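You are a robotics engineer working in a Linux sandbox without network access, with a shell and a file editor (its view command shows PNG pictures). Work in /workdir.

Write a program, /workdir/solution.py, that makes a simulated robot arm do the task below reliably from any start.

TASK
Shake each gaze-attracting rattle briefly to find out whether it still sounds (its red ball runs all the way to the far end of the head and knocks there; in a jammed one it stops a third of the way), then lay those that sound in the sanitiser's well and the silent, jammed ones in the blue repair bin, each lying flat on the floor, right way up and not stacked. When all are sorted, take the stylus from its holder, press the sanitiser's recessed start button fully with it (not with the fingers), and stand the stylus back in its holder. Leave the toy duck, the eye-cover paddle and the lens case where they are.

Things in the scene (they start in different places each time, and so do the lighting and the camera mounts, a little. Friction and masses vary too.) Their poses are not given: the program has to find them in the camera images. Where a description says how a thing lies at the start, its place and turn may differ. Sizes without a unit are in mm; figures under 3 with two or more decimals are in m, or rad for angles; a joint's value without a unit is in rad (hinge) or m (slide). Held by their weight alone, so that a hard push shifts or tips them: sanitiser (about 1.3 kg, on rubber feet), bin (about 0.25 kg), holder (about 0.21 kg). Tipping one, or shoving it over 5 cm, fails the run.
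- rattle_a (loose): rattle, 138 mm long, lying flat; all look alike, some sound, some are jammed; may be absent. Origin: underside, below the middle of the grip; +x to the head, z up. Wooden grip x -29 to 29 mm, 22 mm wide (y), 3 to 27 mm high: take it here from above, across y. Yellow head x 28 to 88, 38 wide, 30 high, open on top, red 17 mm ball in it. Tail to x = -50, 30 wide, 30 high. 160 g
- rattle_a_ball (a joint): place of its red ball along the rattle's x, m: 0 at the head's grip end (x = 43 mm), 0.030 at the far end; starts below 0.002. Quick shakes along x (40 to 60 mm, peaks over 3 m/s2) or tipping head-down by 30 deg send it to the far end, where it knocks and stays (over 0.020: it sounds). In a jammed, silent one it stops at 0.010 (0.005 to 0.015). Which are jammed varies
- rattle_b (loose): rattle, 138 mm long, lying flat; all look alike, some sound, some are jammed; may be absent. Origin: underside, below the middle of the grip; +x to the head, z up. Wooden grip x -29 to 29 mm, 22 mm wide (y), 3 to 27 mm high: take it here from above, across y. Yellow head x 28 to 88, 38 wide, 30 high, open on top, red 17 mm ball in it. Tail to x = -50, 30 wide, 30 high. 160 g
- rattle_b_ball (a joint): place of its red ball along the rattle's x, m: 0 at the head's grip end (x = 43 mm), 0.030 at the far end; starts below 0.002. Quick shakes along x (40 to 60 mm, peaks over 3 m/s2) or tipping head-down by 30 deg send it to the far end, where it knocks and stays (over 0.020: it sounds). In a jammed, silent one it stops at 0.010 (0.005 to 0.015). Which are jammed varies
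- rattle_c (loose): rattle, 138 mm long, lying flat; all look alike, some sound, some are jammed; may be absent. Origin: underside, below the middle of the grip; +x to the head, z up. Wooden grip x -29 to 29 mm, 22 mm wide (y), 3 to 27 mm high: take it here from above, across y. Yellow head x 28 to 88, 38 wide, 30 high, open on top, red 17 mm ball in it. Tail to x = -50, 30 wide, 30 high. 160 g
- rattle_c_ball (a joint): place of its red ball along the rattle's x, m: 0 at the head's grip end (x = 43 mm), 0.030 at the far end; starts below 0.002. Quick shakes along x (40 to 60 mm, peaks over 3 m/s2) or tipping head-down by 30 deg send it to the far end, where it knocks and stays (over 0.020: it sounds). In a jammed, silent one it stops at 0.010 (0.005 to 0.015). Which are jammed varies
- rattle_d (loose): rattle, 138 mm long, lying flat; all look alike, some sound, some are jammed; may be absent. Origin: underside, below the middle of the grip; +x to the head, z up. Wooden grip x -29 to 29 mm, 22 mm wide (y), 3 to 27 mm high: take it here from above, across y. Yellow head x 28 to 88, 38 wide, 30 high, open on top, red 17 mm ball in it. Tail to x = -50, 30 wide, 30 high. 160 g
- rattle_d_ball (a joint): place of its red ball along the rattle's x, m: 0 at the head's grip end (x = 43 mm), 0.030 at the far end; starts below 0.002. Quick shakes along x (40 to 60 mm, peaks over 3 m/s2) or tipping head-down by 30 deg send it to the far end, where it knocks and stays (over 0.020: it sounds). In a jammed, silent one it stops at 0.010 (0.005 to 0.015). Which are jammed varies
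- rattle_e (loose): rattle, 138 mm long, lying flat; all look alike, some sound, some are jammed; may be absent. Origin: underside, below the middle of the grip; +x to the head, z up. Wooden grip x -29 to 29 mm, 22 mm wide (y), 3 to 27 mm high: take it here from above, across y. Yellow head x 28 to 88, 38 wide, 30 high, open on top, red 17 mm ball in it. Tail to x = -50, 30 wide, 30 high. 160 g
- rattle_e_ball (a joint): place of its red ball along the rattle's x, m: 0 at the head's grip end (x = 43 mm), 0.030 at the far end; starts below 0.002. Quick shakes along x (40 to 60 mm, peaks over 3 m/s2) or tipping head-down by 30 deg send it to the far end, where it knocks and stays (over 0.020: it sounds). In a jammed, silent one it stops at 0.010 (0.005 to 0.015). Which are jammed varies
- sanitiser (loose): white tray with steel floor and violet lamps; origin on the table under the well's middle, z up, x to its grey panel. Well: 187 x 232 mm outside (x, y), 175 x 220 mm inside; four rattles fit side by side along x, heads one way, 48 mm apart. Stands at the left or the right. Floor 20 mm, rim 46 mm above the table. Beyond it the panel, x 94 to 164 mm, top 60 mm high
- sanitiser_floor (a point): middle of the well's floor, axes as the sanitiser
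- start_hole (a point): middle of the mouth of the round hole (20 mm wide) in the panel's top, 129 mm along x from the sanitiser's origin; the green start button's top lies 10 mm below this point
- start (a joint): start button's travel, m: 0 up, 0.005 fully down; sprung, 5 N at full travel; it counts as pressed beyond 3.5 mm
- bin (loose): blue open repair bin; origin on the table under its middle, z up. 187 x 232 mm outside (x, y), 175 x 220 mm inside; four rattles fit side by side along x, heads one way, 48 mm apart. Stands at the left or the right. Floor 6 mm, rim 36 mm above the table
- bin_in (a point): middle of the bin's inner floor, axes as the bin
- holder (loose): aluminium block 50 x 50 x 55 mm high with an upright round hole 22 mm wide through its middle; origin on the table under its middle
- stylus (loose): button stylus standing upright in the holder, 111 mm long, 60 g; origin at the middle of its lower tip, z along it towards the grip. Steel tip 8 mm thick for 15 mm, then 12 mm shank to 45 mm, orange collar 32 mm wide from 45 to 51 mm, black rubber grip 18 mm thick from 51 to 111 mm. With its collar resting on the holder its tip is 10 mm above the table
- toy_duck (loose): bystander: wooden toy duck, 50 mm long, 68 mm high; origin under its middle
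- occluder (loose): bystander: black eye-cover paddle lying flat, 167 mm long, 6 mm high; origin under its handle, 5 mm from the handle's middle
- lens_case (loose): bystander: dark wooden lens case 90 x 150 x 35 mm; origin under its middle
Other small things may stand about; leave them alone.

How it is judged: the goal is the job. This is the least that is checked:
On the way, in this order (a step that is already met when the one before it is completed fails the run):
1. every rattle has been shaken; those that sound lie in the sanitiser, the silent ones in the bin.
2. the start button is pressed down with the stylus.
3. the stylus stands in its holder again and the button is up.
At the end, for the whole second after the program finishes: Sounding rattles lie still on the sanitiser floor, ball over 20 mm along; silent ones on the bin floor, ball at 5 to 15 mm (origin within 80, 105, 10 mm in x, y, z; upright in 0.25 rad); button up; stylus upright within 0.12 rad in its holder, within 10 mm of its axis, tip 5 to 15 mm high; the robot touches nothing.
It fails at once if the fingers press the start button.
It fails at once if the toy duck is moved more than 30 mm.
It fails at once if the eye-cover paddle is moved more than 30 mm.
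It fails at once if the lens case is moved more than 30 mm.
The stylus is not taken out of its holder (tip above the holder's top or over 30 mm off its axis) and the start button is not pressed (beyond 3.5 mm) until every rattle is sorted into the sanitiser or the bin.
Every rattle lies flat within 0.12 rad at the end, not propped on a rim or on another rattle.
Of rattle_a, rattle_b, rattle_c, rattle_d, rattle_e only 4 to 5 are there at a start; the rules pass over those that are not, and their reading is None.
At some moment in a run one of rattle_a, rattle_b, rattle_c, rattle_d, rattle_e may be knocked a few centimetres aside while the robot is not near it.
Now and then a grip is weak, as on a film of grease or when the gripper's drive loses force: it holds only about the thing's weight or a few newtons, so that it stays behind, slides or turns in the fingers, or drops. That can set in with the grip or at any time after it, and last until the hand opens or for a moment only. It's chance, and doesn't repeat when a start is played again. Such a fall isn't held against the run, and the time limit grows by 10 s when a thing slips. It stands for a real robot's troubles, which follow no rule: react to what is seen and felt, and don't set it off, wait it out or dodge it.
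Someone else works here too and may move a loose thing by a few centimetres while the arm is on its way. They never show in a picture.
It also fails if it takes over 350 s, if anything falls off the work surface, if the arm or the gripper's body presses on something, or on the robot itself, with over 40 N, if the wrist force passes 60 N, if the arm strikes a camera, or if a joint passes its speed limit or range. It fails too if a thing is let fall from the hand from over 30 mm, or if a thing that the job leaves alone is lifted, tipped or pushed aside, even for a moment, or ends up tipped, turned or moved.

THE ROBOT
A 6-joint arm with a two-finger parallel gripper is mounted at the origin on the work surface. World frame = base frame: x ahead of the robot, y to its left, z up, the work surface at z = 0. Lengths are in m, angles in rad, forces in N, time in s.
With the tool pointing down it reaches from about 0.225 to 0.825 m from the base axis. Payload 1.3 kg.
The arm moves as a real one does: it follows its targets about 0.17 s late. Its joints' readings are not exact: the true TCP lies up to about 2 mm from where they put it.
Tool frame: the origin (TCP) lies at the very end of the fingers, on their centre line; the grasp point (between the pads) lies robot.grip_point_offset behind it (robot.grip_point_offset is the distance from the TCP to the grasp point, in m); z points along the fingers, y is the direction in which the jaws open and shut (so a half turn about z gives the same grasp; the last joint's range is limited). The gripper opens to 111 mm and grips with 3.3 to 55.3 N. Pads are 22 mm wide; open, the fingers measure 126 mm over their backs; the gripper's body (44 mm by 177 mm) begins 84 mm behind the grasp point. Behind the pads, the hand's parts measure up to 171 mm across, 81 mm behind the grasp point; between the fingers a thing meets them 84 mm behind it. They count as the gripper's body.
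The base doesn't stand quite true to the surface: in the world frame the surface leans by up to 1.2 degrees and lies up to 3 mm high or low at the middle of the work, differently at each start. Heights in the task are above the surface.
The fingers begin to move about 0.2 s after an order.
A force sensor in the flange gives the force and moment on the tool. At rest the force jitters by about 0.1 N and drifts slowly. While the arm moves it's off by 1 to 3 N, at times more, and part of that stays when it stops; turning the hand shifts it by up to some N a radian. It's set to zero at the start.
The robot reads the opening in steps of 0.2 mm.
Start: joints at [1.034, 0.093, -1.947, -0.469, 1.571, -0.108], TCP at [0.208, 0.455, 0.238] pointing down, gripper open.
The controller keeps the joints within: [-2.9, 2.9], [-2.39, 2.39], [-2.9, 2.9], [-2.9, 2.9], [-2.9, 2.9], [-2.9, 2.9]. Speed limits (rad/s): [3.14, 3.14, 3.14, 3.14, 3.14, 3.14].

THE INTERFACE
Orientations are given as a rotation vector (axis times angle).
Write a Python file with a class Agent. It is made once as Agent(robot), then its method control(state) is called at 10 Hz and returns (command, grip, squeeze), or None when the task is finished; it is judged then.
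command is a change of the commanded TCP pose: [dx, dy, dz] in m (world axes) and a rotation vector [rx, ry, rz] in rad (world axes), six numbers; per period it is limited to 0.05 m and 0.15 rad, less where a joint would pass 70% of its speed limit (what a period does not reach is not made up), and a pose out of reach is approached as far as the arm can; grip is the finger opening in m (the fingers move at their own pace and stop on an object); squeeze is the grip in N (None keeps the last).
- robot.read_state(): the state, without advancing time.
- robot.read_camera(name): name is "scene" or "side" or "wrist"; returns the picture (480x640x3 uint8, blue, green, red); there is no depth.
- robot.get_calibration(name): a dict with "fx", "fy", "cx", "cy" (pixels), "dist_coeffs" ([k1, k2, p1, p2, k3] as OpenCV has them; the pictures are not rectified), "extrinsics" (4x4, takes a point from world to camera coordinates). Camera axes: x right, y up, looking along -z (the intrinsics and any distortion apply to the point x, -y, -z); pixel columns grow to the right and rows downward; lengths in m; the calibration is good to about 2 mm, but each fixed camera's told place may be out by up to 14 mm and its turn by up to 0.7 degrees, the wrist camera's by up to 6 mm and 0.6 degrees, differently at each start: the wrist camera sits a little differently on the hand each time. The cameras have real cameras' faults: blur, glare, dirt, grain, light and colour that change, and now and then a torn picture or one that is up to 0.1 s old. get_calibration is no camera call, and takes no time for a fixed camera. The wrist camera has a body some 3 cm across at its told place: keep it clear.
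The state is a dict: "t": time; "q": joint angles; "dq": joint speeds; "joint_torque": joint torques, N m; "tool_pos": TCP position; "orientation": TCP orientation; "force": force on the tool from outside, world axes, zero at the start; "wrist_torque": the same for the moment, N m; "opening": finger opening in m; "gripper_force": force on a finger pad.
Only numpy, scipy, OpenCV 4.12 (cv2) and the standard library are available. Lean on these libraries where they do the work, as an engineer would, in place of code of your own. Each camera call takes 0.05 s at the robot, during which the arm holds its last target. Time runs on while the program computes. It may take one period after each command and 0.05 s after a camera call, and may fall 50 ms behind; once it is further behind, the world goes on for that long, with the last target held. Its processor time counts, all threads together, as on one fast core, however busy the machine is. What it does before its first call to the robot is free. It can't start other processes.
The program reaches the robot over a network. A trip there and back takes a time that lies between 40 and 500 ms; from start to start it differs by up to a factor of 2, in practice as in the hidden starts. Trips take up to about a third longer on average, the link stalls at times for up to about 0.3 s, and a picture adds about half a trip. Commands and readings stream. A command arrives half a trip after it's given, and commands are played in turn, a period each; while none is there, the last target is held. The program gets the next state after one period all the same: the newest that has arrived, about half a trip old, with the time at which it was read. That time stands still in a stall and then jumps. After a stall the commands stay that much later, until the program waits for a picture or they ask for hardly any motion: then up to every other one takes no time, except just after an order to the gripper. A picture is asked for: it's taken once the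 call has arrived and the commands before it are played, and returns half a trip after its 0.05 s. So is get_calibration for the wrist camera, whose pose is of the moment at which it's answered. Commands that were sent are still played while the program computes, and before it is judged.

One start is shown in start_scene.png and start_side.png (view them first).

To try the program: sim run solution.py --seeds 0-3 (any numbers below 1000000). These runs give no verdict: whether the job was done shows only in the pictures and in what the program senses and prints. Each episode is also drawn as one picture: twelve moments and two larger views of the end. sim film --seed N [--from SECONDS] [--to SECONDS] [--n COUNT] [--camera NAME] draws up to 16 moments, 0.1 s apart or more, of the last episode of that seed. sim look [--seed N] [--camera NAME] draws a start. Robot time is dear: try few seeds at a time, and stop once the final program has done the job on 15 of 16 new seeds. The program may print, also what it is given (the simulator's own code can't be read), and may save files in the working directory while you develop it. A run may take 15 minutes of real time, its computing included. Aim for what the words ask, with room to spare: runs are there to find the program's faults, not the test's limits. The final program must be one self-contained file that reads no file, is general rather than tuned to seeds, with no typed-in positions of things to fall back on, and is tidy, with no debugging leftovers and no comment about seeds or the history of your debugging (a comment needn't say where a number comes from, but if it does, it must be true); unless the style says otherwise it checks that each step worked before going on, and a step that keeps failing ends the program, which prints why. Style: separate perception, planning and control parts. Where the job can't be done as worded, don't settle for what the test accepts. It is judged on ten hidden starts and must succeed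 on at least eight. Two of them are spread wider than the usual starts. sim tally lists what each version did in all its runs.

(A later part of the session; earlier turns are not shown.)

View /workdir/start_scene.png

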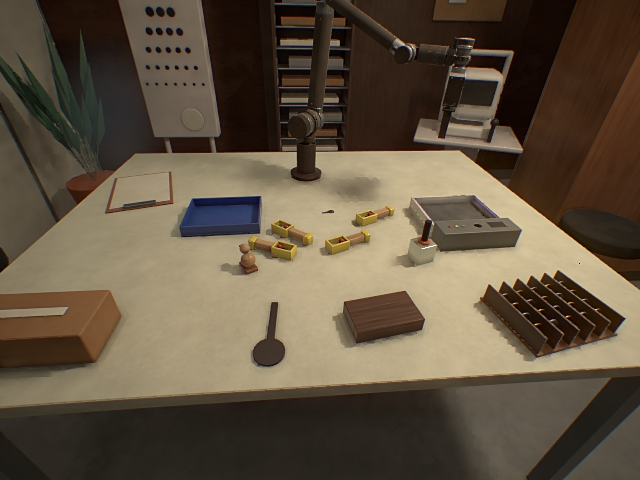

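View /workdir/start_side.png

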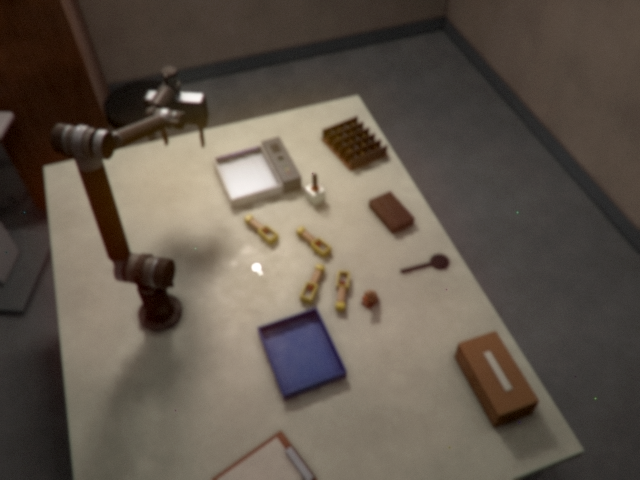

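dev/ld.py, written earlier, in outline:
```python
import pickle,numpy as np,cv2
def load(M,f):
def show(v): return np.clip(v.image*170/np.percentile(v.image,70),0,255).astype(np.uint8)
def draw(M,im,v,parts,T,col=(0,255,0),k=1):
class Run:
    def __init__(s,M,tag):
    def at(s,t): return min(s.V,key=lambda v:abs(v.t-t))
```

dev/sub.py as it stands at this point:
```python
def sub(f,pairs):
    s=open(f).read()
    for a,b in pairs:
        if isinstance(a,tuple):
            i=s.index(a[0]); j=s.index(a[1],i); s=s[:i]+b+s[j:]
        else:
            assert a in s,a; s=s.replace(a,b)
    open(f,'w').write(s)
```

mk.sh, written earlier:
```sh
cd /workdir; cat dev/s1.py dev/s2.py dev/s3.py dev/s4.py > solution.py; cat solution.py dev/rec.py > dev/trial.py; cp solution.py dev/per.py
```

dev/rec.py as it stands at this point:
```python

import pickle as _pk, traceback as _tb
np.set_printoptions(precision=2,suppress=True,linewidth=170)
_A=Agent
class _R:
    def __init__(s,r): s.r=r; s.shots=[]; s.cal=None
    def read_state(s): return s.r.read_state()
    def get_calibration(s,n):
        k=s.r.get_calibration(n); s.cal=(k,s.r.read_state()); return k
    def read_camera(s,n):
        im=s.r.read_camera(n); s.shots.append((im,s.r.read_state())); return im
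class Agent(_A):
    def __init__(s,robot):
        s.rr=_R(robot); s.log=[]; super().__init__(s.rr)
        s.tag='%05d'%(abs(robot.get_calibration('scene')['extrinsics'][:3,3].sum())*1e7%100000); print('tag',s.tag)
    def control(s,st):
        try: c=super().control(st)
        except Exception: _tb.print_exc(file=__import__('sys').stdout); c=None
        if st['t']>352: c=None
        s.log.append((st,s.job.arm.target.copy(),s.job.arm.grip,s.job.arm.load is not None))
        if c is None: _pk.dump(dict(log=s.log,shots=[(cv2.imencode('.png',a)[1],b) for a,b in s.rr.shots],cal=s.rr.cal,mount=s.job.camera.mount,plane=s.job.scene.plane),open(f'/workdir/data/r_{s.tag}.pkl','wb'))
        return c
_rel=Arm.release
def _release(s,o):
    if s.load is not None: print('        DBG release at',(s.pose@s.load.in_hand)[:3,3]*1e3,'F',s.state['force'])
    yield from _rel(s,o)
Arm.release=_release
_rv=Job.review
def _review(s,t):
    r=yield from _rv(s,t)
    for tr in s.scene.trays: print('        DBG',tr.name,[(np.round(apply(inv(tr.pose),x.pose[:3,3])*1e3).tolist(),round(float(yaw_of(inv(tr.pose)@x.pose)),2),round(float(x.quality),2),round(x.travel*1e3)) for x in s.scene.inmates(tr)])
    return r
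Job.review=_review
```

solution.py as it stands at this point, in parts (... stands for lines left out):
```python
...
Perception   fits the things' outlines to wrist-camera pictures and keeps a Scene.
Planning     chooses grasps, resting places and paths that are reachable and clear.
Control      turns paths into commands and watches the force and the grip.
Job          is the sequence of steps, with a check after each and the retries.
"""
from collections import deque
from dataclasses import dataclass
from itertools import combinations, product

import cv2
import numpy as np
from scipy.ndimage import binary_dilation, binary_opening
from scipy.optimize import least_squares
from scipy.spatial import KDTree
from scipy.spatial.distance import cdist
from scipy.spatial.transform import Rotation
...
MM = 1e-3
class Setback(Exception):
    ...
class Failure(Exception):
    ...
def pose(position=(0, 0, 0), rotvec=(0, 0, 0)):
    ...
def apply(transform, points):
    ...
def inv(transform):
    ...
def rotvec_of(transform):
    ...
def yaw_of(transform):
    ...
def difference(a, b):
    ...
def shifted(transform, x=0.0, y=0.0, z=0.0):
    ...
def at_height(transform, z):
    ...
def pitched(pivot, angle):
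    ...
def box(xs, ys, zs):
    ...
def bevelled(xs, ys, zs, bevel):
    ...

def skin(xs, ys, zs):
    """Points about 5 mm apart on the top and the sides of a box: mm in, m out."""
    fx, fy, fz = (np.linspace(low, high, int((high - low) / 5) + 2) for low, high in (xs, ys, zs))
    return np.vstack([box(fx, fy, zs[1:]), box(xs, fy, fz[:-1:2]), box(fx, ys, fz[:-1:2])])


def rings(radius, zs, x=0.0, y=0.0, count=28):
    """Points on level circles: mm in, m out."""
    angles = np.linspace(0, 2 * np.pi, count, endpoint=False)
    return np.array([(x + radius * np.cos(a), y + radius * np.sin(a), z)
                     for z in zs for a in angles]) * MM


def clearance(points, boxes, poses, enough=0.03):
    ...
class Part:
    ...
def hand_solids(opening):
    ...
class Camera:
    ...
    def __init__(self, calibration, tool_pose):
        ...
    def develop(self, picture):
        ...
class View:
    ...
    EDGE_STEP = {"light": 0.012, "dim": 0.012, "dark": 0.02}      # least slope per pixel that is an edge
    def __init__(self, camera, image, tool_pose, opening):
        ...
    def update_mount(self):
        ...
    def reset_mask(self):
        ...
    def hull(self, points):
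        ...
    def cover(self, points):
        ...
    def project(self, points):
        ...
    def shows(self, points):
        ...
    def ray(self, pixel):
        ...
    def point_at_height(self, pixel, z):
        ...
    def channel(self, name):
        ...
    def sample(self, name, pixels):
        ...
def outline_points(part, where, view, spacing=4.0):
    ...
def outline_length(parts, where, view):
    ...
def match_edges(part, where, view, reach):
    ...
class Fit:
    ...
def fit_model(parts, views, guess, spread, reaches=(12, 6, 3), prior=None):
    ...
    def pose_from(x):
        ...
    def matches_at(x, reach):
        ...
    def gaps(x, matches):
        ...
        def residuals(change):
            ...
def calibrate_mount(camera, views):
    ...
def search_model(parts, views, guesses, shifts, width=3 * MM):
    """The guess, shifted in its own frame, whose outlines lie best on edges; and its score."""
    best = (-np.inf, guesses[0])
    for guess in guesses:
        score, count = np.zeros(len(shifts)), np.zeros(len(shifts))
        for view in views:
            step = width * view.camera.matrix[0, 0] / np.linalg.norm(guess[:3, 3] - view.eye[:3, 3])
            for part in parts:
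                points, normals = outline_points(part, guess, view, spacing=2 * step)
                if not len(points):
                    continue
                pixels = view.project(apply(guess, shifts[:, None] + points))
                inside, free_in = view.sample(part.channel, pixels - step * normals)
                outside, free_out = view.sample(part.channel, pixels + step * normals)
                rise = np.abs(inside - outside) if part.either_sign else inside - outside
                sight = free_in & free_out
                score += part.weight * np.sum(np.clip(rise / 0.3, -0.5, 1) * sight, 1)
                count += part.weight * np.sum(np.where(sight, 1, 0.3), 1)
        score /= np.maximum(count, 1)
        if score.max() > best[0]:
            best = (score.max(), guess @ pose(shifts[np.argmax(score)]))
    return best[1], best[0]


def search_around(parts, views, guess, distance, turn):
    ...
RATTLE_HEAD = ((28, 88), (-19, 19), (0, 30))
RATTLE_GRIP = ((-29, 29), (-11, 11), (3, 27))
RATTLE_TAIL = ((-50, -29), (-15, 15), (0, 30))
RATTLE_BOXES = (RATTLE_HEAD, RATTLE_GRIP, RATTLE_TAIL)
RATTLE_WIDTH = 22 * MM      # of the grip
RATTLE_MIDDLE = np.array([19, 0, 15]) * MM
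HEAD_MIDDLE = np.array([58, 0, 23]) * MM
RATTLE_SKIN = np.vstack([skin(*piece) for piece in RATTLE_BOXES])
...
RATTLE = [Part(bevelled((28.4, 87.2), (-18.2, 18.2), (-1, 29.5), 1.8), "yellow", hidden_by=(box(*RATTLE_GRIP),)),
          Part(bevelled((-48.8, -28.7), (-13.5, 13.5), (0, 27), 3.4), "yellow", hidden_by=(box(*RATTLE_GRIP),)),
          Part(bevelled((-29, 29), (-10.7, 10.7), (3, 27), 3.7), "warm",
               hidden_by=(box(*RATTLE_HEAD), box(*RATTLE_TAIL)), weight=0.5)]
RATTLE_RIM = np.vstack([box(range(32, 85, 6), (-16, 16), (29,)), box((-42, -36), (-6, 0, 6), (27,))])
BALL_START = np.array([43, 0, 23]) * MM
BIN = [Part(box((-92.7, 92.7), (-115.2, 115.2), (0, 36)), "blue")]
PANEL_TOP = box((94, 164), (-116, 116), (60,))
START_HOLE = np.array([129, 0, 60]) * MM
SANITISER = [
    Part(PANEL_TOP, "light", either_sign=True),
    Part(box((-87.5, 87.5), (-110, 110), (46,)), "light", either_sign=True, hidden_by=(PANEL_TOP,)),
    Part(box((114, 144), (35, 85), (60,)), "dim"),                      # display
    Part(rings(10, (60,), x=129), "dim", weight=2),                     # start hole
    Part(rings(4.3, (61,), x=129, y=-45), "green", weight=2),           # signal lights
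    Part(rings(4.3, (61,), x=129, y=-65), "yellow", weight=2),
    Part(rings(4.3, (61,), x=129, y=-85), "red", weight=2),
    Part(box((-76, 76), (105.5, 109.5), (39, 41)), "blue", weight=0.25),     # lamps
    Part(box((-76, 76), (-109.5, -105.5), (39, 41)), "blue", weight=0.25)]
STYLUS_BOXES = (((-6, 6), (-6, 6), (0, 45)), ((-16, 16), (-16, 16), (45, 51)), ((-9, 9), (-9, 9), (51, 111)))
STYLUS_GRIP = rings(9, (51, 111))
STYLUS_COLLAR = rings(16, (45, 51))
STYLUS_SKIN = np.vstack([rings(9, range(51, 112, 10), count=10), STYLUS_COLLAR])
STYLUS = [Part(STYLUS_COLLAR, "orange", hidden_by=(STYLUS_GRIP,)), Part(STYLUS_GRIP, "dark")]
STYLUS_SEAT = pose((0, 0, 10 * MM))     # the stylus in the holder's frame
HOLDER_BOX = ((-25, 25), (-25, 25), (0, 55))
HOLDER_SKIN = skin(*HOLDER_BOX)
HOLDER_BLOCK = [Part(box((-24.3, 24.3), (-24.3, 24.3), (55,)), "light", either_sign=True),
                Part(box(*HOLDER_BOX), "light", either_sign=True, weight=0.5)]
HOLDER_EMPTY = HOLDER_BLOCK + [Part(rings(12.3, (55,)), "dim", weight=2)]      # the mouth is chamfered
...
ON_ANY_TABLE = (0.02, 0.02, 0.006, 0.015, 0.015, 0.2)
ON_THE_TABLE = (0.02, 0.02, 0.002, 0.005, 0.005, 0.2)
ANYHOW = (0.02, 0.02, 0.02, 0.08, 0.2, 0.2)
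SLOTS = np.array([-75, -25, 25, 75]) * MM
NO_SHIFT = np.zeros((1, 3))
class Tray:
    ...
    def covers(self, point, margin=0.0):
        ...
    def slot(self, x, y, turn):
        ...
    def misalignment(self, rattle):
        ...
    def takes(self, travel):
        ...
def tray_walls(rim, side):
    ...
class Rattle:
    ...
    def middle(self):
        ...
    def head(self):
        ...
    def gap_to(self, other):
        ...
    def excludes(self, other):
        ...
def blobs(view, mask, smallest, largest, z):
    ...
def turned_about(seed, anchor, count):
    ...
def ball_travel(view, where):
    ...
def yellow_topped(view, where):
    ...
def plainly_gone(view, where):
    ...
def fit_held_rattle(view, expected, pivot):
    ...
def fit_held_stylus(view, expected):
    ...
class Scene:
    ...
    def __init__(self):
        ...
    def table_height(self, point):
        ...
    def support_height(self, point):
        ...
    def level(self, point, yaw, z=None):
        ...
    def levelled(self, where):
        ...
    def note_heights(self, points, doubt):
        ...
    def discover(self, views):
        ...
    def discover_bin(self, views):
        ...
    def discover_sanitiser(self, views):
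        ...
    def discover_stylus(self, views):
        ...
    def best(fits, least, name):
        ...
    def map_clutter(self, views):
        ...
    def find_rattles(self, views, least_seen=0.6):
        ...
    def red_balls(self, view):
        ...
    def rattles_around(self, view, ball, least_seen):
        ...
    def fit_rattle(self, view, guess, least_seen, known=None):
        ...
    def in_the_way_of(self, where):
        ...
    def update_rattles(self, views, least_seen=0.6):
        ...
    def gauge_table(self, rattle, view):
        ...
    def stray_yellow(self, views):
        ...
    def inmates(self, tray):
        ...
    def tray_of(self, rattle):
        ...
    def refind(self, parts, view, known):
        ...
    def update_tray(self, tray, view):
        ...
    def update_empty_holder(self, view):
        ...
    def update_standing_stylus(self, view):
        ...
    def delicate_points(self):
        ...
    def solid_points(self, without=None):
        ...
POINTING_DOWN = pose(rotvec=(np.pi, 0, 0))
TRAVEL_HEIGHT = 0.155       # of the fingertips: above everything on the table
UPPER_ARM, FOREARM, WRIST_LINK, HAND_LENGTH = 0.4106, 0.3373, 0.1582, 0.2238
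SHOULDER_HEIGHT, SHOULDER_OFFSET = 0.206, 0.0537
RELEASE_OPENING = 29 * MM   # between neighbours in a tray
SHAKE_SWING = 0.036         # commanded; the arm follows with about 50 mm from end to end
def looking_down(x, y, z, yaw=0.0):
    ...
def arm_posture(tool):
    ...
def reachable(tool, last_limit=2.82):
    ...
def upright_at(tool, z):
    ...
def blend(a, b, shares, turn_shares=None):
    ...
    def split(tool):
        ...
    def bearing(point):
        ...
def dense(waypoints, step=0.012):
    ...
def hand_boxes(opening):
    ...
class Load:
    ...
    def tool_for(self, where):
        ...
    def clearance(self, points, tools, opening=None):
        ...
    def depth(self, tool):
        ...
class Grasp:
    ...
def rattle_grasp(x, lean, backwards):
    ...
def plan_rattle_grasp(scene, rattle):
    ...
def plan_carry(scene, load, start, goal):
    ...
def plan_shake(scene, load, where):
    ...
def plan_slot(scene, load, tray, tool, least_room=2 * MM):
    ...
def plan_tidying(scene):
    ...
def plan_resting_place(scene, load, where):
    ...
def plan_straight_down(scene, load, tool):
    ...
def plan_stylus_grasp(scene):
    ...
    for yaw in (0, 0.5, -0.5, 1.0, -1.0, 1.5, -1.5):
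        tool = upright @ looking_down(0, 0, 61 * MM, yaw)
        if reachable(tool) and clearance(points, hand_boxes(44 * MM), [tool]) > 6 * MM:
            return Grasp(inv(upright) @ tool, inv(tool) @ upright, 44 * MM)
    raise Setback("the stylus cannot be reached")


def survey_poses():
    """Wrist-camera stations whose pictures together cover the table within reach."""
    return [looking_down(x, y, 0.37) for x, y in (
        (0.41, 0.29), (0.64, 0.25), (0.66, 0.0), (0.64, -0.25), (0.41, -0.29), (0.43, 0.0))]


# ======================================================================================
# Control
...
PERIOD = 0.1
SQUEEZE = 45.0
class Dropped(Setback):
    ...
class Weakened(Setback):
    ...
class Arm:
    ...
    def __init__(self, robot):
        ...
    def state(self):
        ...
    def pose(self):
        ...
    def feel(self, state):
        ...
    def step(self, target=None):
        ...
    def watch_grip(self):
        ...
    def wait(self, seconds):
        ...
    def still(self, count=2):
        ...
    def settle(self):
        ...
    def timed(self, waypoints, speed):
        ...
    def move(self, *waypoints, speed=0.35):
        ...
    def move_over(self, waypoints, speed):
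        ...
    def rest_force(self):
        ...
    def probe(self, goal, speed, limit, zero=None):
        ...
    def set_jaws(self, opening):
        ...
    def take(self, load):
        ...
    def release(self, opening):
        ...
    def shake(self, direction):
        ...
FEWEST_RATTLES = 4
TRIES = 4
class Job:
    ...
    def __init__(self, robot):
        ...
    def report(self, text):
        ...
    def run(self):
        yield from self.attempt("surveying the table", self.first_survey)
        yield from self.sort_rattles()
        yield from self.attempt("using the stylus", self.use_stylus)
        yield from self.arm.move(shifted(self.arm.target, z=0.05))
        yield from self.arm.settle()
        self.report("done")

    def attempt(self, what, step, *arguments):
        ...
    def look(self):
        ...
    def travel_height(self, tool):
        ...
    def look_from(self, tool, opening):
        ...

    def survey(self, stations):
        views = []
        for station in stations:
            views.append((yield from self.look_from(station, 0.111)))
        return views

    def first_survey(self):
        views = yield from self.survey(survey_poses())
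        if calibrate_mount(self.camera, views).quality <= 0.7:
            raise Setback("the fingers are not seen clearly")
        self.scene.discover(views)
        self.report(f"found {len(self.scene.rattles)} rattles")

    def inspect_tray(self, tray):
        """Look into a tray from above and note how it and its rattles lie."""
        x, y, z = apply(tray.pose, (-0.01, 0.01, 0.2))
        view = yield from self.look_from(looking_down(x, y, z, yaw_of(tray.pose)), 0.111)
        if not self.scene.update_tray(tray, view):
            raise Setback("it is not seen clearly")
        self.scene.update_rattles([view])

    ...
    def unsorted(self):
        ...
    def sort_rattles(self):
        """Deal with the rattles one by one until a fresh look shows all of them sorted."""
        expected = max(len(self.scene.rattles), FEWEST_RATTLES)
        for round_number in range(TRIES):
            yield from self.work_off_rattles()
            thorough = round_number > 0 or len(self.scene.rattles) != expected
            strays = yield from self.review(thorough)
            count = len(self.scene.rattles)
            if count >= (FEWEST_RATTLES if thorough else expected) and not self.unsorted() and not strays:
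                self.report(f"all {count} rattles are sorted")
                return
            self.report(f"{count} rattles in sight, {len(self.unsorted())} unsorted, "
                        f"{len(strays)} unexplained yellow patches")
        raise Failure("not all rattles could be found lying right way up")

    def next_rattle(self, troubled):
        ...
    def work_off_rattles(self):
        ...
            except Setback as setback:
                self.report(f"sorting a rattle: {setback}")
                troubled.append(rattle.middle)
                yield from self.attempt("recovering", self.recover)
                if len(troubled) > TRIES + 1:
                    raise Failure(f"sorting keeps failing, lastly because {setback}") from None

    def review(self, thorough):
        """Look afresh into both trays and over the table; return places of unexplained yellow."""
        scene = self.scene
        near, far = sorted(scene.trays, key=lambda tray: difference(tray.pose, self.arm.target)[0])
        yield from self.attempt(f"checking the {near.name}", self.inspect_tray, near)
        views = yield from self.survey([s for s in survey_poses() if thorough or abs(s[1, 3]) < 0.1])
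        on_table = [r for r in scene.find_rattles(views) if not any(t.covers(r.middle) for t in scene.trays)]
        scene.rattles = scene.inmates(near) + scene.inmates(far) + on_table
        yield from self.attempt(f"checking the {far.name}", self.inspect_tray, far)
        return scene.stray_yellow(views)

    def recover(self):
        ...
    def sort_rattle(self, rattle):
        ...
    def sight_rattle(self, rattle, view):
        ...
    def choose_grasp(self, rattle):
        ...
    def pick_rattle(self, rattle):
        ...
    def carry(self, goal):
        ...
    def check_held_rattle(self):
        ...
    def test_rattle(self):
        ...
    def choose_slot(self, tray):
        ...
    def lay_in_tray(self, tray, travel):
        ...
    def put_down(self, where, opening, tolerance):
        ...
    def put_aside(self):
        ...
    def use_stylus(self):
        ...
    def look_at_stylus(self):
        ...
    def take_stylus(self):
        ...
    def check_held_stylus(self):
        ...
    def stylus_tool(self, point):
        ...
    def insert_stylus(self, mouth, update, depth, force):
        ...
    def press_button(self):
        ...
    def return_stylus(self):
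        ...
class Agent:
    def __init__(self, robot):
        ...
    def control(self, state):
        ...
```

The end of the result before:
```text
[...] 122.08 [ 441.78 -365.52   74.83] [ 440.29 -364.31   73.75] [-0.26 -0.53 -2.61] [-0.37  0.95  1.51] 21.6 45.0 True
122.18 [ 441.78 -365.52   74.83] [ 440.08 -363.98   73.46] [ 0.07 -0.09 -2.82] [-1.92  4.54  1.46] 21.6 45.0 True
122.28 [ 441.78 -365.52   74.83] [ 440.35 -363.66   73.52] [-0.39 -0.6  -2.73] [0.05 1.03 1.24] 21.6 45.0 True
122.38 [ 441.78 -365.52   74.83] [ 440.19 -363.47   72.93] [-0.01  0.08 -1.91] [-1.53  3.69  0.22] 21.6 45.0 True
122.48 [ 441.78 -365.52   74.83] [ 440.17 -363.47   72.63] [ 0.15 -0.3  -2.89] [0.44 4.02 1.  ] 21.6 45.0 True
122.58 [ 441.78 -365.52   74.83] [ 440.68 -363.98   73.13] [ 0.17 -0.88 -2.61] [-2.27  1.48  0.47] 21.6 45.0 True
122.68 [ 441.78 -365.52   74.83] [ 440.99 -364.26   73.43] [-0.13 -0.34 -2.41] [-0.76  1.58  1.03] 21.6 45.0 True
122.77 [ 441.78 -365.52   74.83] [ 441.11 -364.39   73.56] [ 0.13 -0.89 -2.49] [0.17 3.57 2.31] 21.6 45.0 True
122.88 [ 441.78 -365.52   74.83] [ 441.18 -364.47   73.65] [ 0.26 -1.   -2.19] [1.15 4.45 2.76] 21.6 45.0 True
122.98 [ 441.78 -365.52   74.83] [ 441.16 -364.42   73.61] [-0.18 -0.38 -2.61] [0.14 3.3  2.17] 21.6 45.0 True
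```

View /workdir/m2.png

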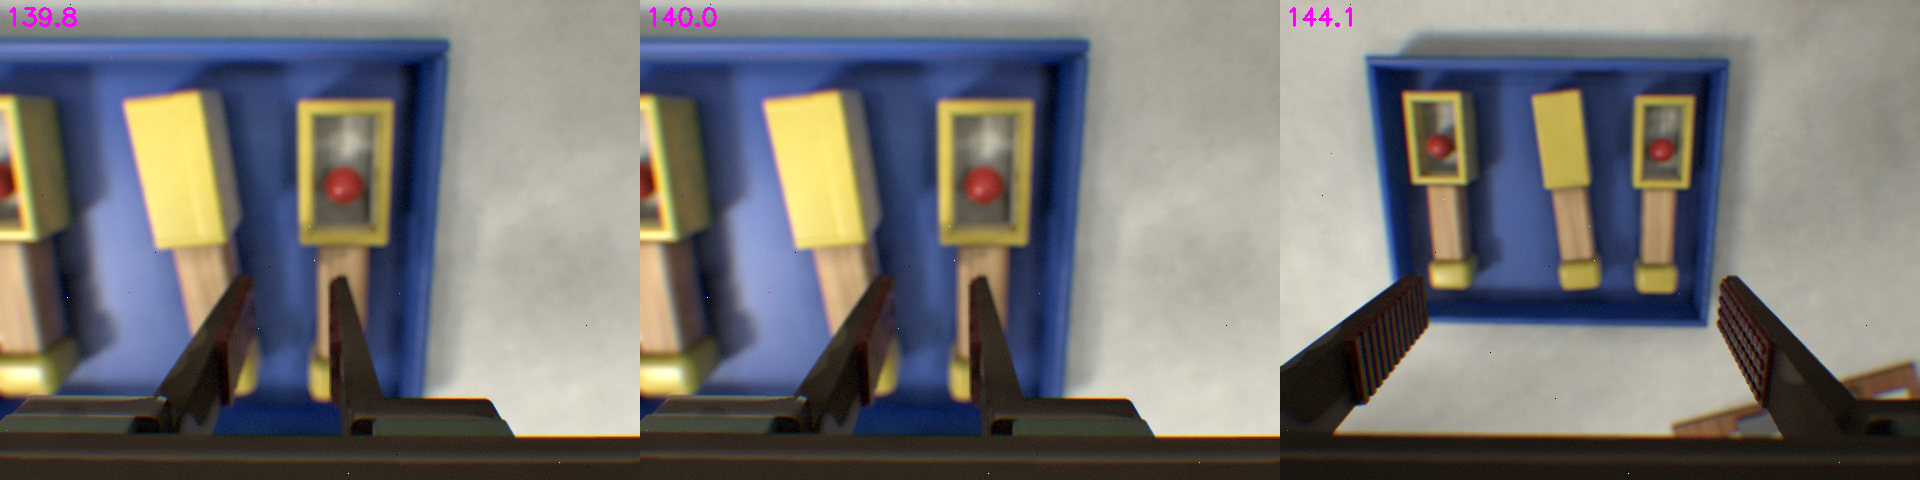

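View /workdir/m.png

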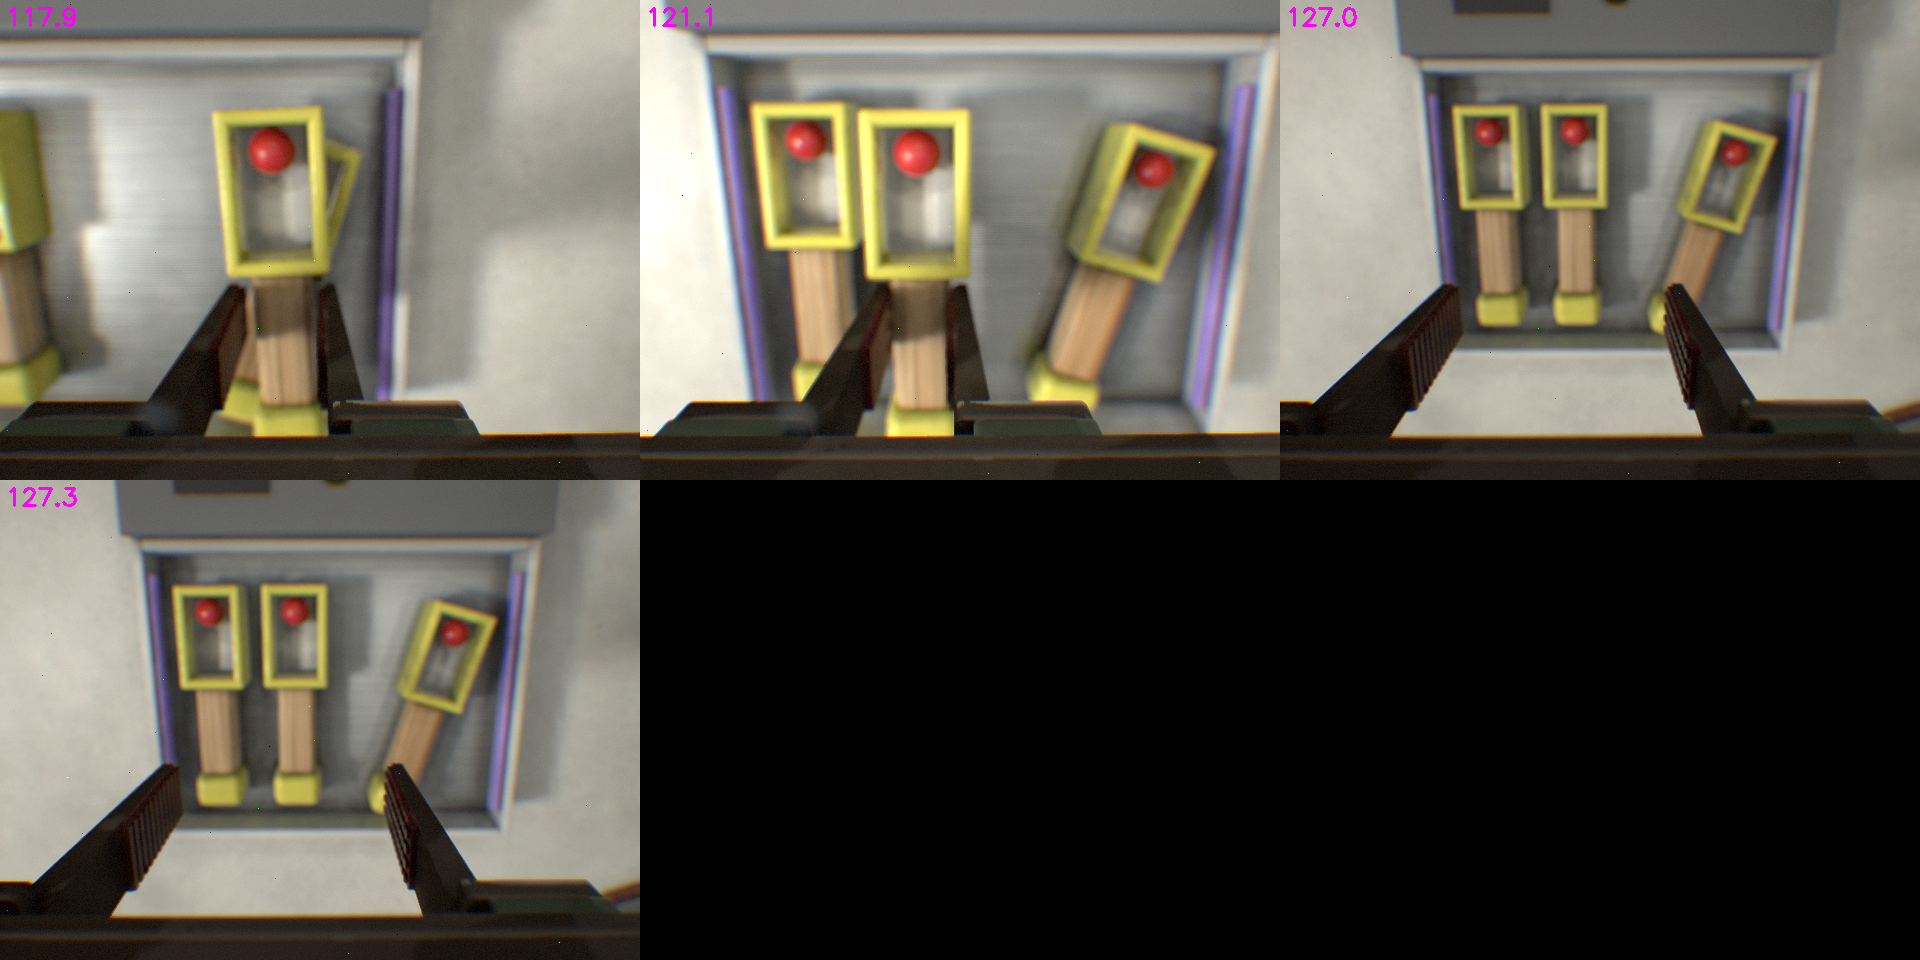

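```bash
cd /workdir; cat > dev/b10.py <<'E'
import sys; sys.path.insert(0,'dev')
import per as M; from per import *; from ld import *
import pickle
np.set_printoptions(precision=2)
for tag in sys.argv[1:]:
    d=pickle.load(open(f'/workdir/data/r_{tag}.pkl','rb')); k,st=d['cal']; cam=Camera(k,pose(st['tool_pos'],st['orientation'])); cam.mount=d['mount']
    V=[View(cam,cam.develop(im if im.ndim==3 else cv2.imdecode(im,1)),pose(s['tool_pos'],s['orientation']),s['opening']) for im,s in d['shots'][:6]]
    sc=Scene(); sc.discover(V)
    f=lambda T:'(%.2f %.2f %.2f)'%(T[0,3],T[1,3],yaw_of(T))
    print(tag,'S',f(sc.sanitiser.pose),'B',f(sc.bin.pose),'H',f(sc.holder),' '.join(f(r.pose)+'j%.1f'%arm_posture(r.pose@rattle_grasp(0,0,False))[1] for r in sc.rattles))
E
python3 dev/b10.py 21112 44072 17280 78071 25163 70328 26615 95712 49469 76705 41713 44710 50171 86162 05977 25053
```

```text
21112 S (0.40 0.35 -0.06) B (0.43 -0.42 0.02) H (0.62 0.14 0.23) (0.53 -0.06 -0.00)j-0.2 (0.55 0.02 -0.04)j-0.0 (0.70 -0.11 -2.09)j1.9 (0.49 0.15 -2.55)j2.7
44072 S (0.38 -0.38 0.04) B (0.47 0.39 -0.02) H (0.55 -0.10 -0.12) (0.44 0.06 1.21)j-1.2 (0.51 -0.02 0.74)j-0.9 (0.69 0.14 1.94)j-1.8 (0.57 -0.19 -3.07)j2.7
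17280 S (0.39 0.42 -0.05) B (0.46 -0.27 -0.05) H (0.61 -0.24 -0.08) (0.53 0.19 -0.60)j0.8 (0.71 -0.04 1.85)j-2.0 (0.45 0.04 0.90)j-0.9 (0.64 -0.15 -0.09)j-0.2
78071 S (0.36 -0.28 -0.00) B (0.35 0.33 -0.04) H (0.67 0.12 -0.09) (0.41 0.12 -1.27)j1.4 (0.60 -0.01 -2.69)j2.6 (0.52 0.11 -1.30)j1.4 (0.69 -0.10 -1.32)j1.1
25163 S (0.42 0.35 -0.05) B (0.52 -0.45 -0.03) H (0.63 -0.20 -0.00) (0.49 -0.14 0.78)j-1.2 (0.51 -0.23 0.88)j-1.4 (0.60 -0.05 -0.76)j0.6 (0.65 0.06 0.72)j-0.7
70328 S (0.40 0.37 0.01) B (0.36 -0.34 0.01) H (0.67 0.16 0.24) (0.47 0.18 0.12)j0.1 (0.67 0.03 -0.26)j0.2 (0.52 0.02 -1.10)j1.0 (0.52 -0.18 1.73)j-2.2
26615 S (0.39 0.47 -0.02) B (0.52 -0.42 -0.02) H (0.67 -0.25 -0.35) (0.56 0.22 2.12)j-1.8 (0.50 -0.06 1.60)j-1.8 (0.65 0.23 -0.46)j0.7 (0.44 -0.19 -2.80)j2.3 (0.58 -0.19 1.50)j-1.9
95712 S (0.43 -0.39 -0.03) B (0.54 0.37 0.03) H (0.61 0.15 -0.26) (0.38 0.21 2.40)j-2.0 (0.51 0.01 -2.07)j2.0 (0.63 0.06 -0.52)j0.5 (0.44 -0.13 -0.66)j0.3 (0.63 -0.07 -0.35)j0.2
49469 S (0.37 0.44 0.02) B (0.55 -0.36 -0.01) H (0.55 0.15 -0.24) (0.43 0.08 -0.72)j0.8 (0.59 -0.01 -0.53)j0.4 (0.72 0.02 2.23)j-2.3 (0.48 -0.17 -0.09)j-0.4 (0.53 0.23 0.18)j0.1
76705 S (0.43 -0.37 0.02) B (0.59 0.41 0.04) H (0.66 -0.15 -0.32) (0.44 0.04 0.08)j-0.1 (0.49 0.17 0.87)j-0.6 (0.62 0.09 2.20)j-2.1 (0.51 -0.14 1.63)j-2.0 (0.71 -0.10 2.65)j-2.9
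41713 S (0.47 0.36 -0.04) B (0.52 -0.32 0.03) H (0.68 -0.16 0.02) (0.56 -0.05 3.10)j3.0 (0.60 0.16 -2.97)j-3.1 (0.61 0.06 -2.70)j2.7 (0.71 0.02 -2.72)j2.7 (0.47 -0.14 2.46)j-2.9
44710 S (0.36 0.37 -0.05) B (0.34 -0.38 -0.05) H (0.51 -0.28 0.13) (0.47 0.12 -2.09)j2.2 (0.60 0.05 -2.04)j2.0 (0.70 0.06 -1.82)j1.8 (0.52 -0.15 1.94)j-2.3
50171 S (0.45 -0.39 -0.05) B (0.55 0.40 -0.03) H (0.66 -0.13 0.06) (0.50 0.13 -2.23)j2.4 (0.54 -0.00 -1.39)j1.3 (0.65 0.01 -0.21)j0.1 (0.39 0.23 -1.72)j2.1
86162 S (0.54 0.27 0.03) B (0.36 -0.26 0.00) H (0.58 -0.27 -0.13) (0.49 0.05 -1.95)j1.9 (0.62 -0.06 1.24)j-1.4 (0.71 -0.03 1.51)j-1.6 (0.50 -0.12 -0.77)j0.4
05977 S (0.39 0.40 0.01) B (0.39 -0.46 0.03) H (0.57 -0.28 0.13) (0.67 0.27 -2.03)j2.3 (0.45 0.04 0.08)j-0.1 (0.55 -0.10 2.56)j-2.8 (0.41 -0.18 0.75)j-1.3 (0.60 -0.18 0.48)j-0.9
25053 S (0.37 0.46 0.03) B (0.44 -0.38 -0.03) H (0.57 0.22 -0.14) (0.42 0.21 1.27)j-0.9 (0.62 0.05 1.10)j-1.1 (0.43 0.04 1.76)j-1.8 (0.53 -0.10 0.57)j-0.8 (0.66 -0.16 -3.05)j2.7
```

```bash
cd /workdir; cat > dev/e4.py <<'E'
import sys,re; sys.path.insert(0,'dev')
from sub import sub
sub('dev/s3.py',[('''def survey_poses():
    """Wrist-camera stations whose pictures together cover the table within reach."""
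    return [looking_down(x, y, 0.37) for x, y in (''','''def survey_poses(repeat):
    """Wrist-camera stations whose pictures together cover the table; a repeat looks wider."""
    return [looking_down(x - 0.01 * repeat, y * (1 + 0.15 * repeat), 0.37) for x, y in (''')])
sub('dev/s4.py',[
("self.first_survey)","self.first_survey, count())"),
("    def first_survey(self):\n        views = yield from self.survey(survey_poses())","    def first_survey(self, repeats):\n        views = yield from self.survey(survey_poses(next(repeats)))"),
('''    def inspect_tray(self, tray):
        """Look into a tray from above and note how it and its rattles lie."""
        x, y, z = apply(tray.pose, (-0.01, 0.01, 0.2))''','''    def inspect_tray(self, tray, repeats):
        """Look into a tray, from another spot each time, and note how it and its rattles lie."""
        x, y, z = apply(tray.pose, (-0.01, (0.01, -0.02, 0.04)[next(repeats) % 3], 0.2))'''),
("self.review(thorough)","self.review(thorough, round_number)"),
("def review(self, thorough):","def review(self, thorough, repeat):"),
("self.inspect_tray, near)","self.inspect_tray, near, count(repeat))"),
("self.inspect_tray, far)","self.inspect_tray, far, count(repeat))"),
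("survey_poses() if","survey_poses(repeat) if"),
('''            count = len(self.scene.rattles)
            if count >= (FEWEST_RATTLES if thorough else expected) and not self.unsorted() and not strays:
                self.report(f"all {count} rattles are sorted")
                return
            self.report(f"{count} rattles''','''            seen = len(self.scene.rattles)
            enough = expected if round_number < 2 else FEWEST_RATTLES
            if seen >= enough and not self.unsorted() and not strays:
                self.report(f"all {seen} rattles are sorted")
                return
            self.report(f"{seen} rattles'''),
])
sub('dev/s1.py',[("combinations, product","combinations, count, product"),("count=28):","number=28):"),("2 * np.pi, count, endpoint","2 * np.pi, number, endpoint"),
("score, count = np","score, total = np"),("count += part","total += part"),("np.maximum(count, 1)","np.maximum(total, 1)")])
for f in ('dev/s2.py','dev/s3.py'):
    s=open(f).read(); s=re.sub(r'\bcount\b','number',s); open(f,'w').write(s)
sub('dev/rec.py',[("def _review(s,t):\n    r=yield from _rv(s,t)","def _review(s,*t):\n    r=yield from _rv(s,*t)")])
E
python3 dev/e4.py; sh dev/mk.sh; grep -n -w 'count\|number' solution.py
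cat > dev/inj2.py <<'E'

_d=Scene.discover
def _disc(s,v):
    _d(s,v)
    s.sanitiser.pose=s.sanitiser.pose@pose((.02,-.03,0),(0,0,.1)); s.bin.pose=s.bin.pose@pose((-.025,.03,0),(0,0,-.12))
Scene.discover=_disc
_us=Job.take_stylus
def _take(s):
    s.scene.holder=shifted(s.scene.holder,-.02,.03)
    yield from _us(s)
    s.scene.sanitiser.pose=s.scene.sanitiser.pose@pose((-.02,.025,0),(0,0,-.1))
Job.take_stylus=_take
_pb=Job.press_button
def _press(s):
    yield from _pb(s)
    s.scene.holder=shifted(s.scene.holder,.025,-.025)@pose(rotvec=(0,0,.2))
Job.press_button=_press
_pg=plan_rattle_grasp; _n=[]
def plan_rattle_grasp(scene,r):
    if not _n and abs(arm_posture(r.pose@rattle_grasp(0,0,False))[1])>1.5:
        _n.append(1); c=rattle_grasp(.012,0,True); print('   INJECT backwards'); return Grasp(c,inv(c),.044,False)
    return _pg(scene,r)
E
cat dev/trial.py dev/inj2.py > dev/faults.py; sim run dev/faults.py --seeds 44,45 > out.txt; cut -c1-260 out.txt
```

```text
10:from itertools import combinations, count, product
96:def rings(radius, zs, x=0.0, y=0.0, number=28):
98:    angles = np.linspace(0, 2 * np.pi, number, endpoint=False)
280:    """The number of outline points, whether in the picture or not."""
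310:    seen: int           # number of outline points in sight
451:STYLUS_SKIN = np.vstack([rings(9, range(51, 112, 10), number=10), STYLUS_COLLAR])
544:def turned_about(seed, anchor, number):
546:    return [pose(seed, (0, 0, a)) @ pose(-anchor) for a in np.arange(number) * 2 * np.pi / number]
553:    disc = np.vstack([rings(radius, (0,), number=12) for radius in (4, 6, 7.5, 9.5, 11)])
949:        number = int((distance + 0.09 * turn) / step) + 1
950:        poses += blend(a, b, np.arange(1, number + 1) / number)
1222:    def still(self, number=2):
1223:        recent = list(self.states)[-number:]
1247:        number = int(times[-1] / PERIOD) + 1
1248:        shares = np.cumsum(np.convolve(np.ones(number), np.ones(ramp))) / (number * ramp)
1331:        yield from self.attempt("surveying the table", self.first_survey, count())
1447:        yield from self.attempt(f"checking the {near.name}", self.inspect_tray, near, count(repeat))
1451:        yield from self.attempt(f"checking the {far.name}", self.inspect_tray, far, count(repeat))
1563:        """Shake the rattle and return its ball's travel; a short one must repeat to count."""
seed 44: ran (257.9 s, 18.57 s of it while the program computed)
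  peaks (forces smoothed over 0.04 s; joint_speed as a share of its limit): {'wrist_N': 54.78, 'joint_speed': 0.44}; upsets: ['rattle_e knocked at 62.4 s']
  printed:
    tag 97719
      13.6 s  found 4 rattles
       INJECT backwards
      27.1 s  turning a rattle round so that the camera can see into its head
            DBG release at [526.62 -31.72  -5.86] F [-3.65 -3.22 10.56]
      47.7 s  ball at 11 mm: this one goes into the bin
      54.5 s  sorting a rattle: it met something on the way down
            DBG release at [ 317.07 -180.71   31.45] F [-7.73  2.99 29.98]
      60.0 s  sorting a rattle: the rattle is not where it was
      72.2 s  ball at 31 mm: this one goes into the sanitiser
      77.5 s  sorting a rattle: it met something on the way down
            DBG release at [454.8  238.53  42.61] F [-7.33 -5.9  19.74]
      82.8 s  sorting a rattle: the rattle is not where it was
      99.6 s  ball at 30 mm: this one goes into the sanitiser
     112.0 s  the rattle has shifted in the fingers
            DBG release at [424.02 267.29  12.52] F [-2.46  1.8   5.06]
     136.1 s  ball at 11 mm: this one goes into the bin
     143.7 s  sorting a rattle: it met something on the way down
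            DBG release at [ 317.03 -182.11   34.08] F [-9.83  2.59 30.66]
     148.9 s  sorting a rattle: the rattle is not where it was
            DBG bin []
            DBG sanitiser [([-16.0, -60.0, 23.0], 0.01, 0.88, 30)]
     170.6 s  2 rattles in sight, 1 unsorted, 21 unexplained yellow patches
     188.4 s  ball at 10 mm: this one goes into the bin
            DBG release at [ 338.42 -211.22    7.66] F [-4.19 -0.3  14.75]
            DBG bin [([-18.0, 79.0, 8.0], -0.01, 0.65, 10)]
            DBG sanitiser [([-15.0, -60.0, 23.0], 0.02, 1.0, 30)]
     216.8 s  2 rattles in sight, 0 unsorted, 16 unexplained yellow patches
            DBG bin [([-18.0, 78.0, 7.0], 0.0, 0.89, 10)]
            DBG sanitiser [([-16.0, -60.0, 22.0], 0.01, 0.93, 30)]
     234.6 s  2 rattles in sight, 0 unsorted, 15 unexplained yellow patches
            DBG bin [([-17.0, 80.0, 7.0], 0.0, 0.84, 10)]
            DBG sanitiser [([-15.0, -61.0, 23.0], 0.01, 0.95, 30)]
     255.6 s  2 rattles in sight, 0 unsorted, 9 unexplained yellow patches
     255.6 s  giving up: not all rattles could be found lying right way up
seed 45: ran (251.59 s, 11.14 s of it while the program computed)
  peaks (forces smoothed over 0.04 s; joint_speed as a share of its limit): {'wrist_N': 29.43, 'joint_speed': 0.65}; upsets: ['rattle_a knocked at 60.8 s']
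  printed:
    tag 78323
      13.0 s  found 4 rattles
      25.4 s  ball at 30 mm: this one goes into the sanitiser
      31.2 s  sorting a rattle: it met something on the way down
            DBG release at [381.95 280.3   52.53] F [-6.79 -4.29 17.49]
      36.1 s  sorting a rattle: the rattle is not where it was
      49.3 s  ball at 31 mm: this one goes into the sanitiser
      55.9 s  sorting a rattle: it met something on the way down
            DBG release at [381.29 279.95  52.21] F [-6.21 -5.45 19.48]
       INJECT backwards
      69.9 s  turning a rattle round so that the camera can see into its head
            DBG release at [ 658.7  -123.7    -1.78] F [-1.95  0.61  8.33]
      91.2 s  ball at 11 mm: this one goes into the bin
      98.2 s  sorting a rattle: it met something on the way down
            DBG release at [ 343.74 -262.4    36.25] F [-7.67  2.49 31.96]
     109.6 s  sorting a rattle: the grip has weakened to 14 N
            DBG release at [ 536.33 -185.56   10.46] F [-7.04 -0.84 13.08]
     115.9 s  sorting a rattle: the rattle is not where it was
     124.3 s  sorting a rattle: the grip has weakened to 26 N
            DBG release at [ 532.61 -184.51   -0.5 ] F [-4.25 -2.37 -1.18]
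     138.5 s  ball at 31 mm: this one goes into the sanitiser
            DBG release at [375.91 278.57   9.15] F [-1.19 -2.64 -0.96]
            DBG bin []
            DBG sanitiser []
     170.5 s  1 rattles in sight, 1 unsorted, 6 unexplained yellow patches
     183.5 s  ball at 30 mm: this one goes into the sanitiser
     188.7 s  sorting a rattle: it met something on the way down
            DBG release at [351.43 347.38  50.29] F [-3.2  -4.66 17.42]
            DBG bin []
            DBG sanitiser [([-18.0, -79.0, 21.0], 0.02, 0.87, 30)]
     209.8 s  1 rattles in sight, 0 unsorted, 6 unexplained yellow patches
            DBG bin []
            DBG sanitiser [([-18.0, -79.0, 22.0], 0.03, 0.83, 30)]
     229.9 s  1 rattles in sight, 0 unsorted, 4 unexplained yellow patches
            DBG bin []
            DBG sanitiser [([-15.0, -81.0, 20.0], 0.02, 0.77, 28)]
     249.4 s  1 rattles in sight, 0 unsorted, 9 unexplained yellow patches
     249.4 s  giving up: not all rattles could be found lying right way up
seed 44 drawn, picture: /workdir/pics/film_30_44.png
seed 45 drawn, picture: /workdir/pics/film_30_45.png
2 run
```

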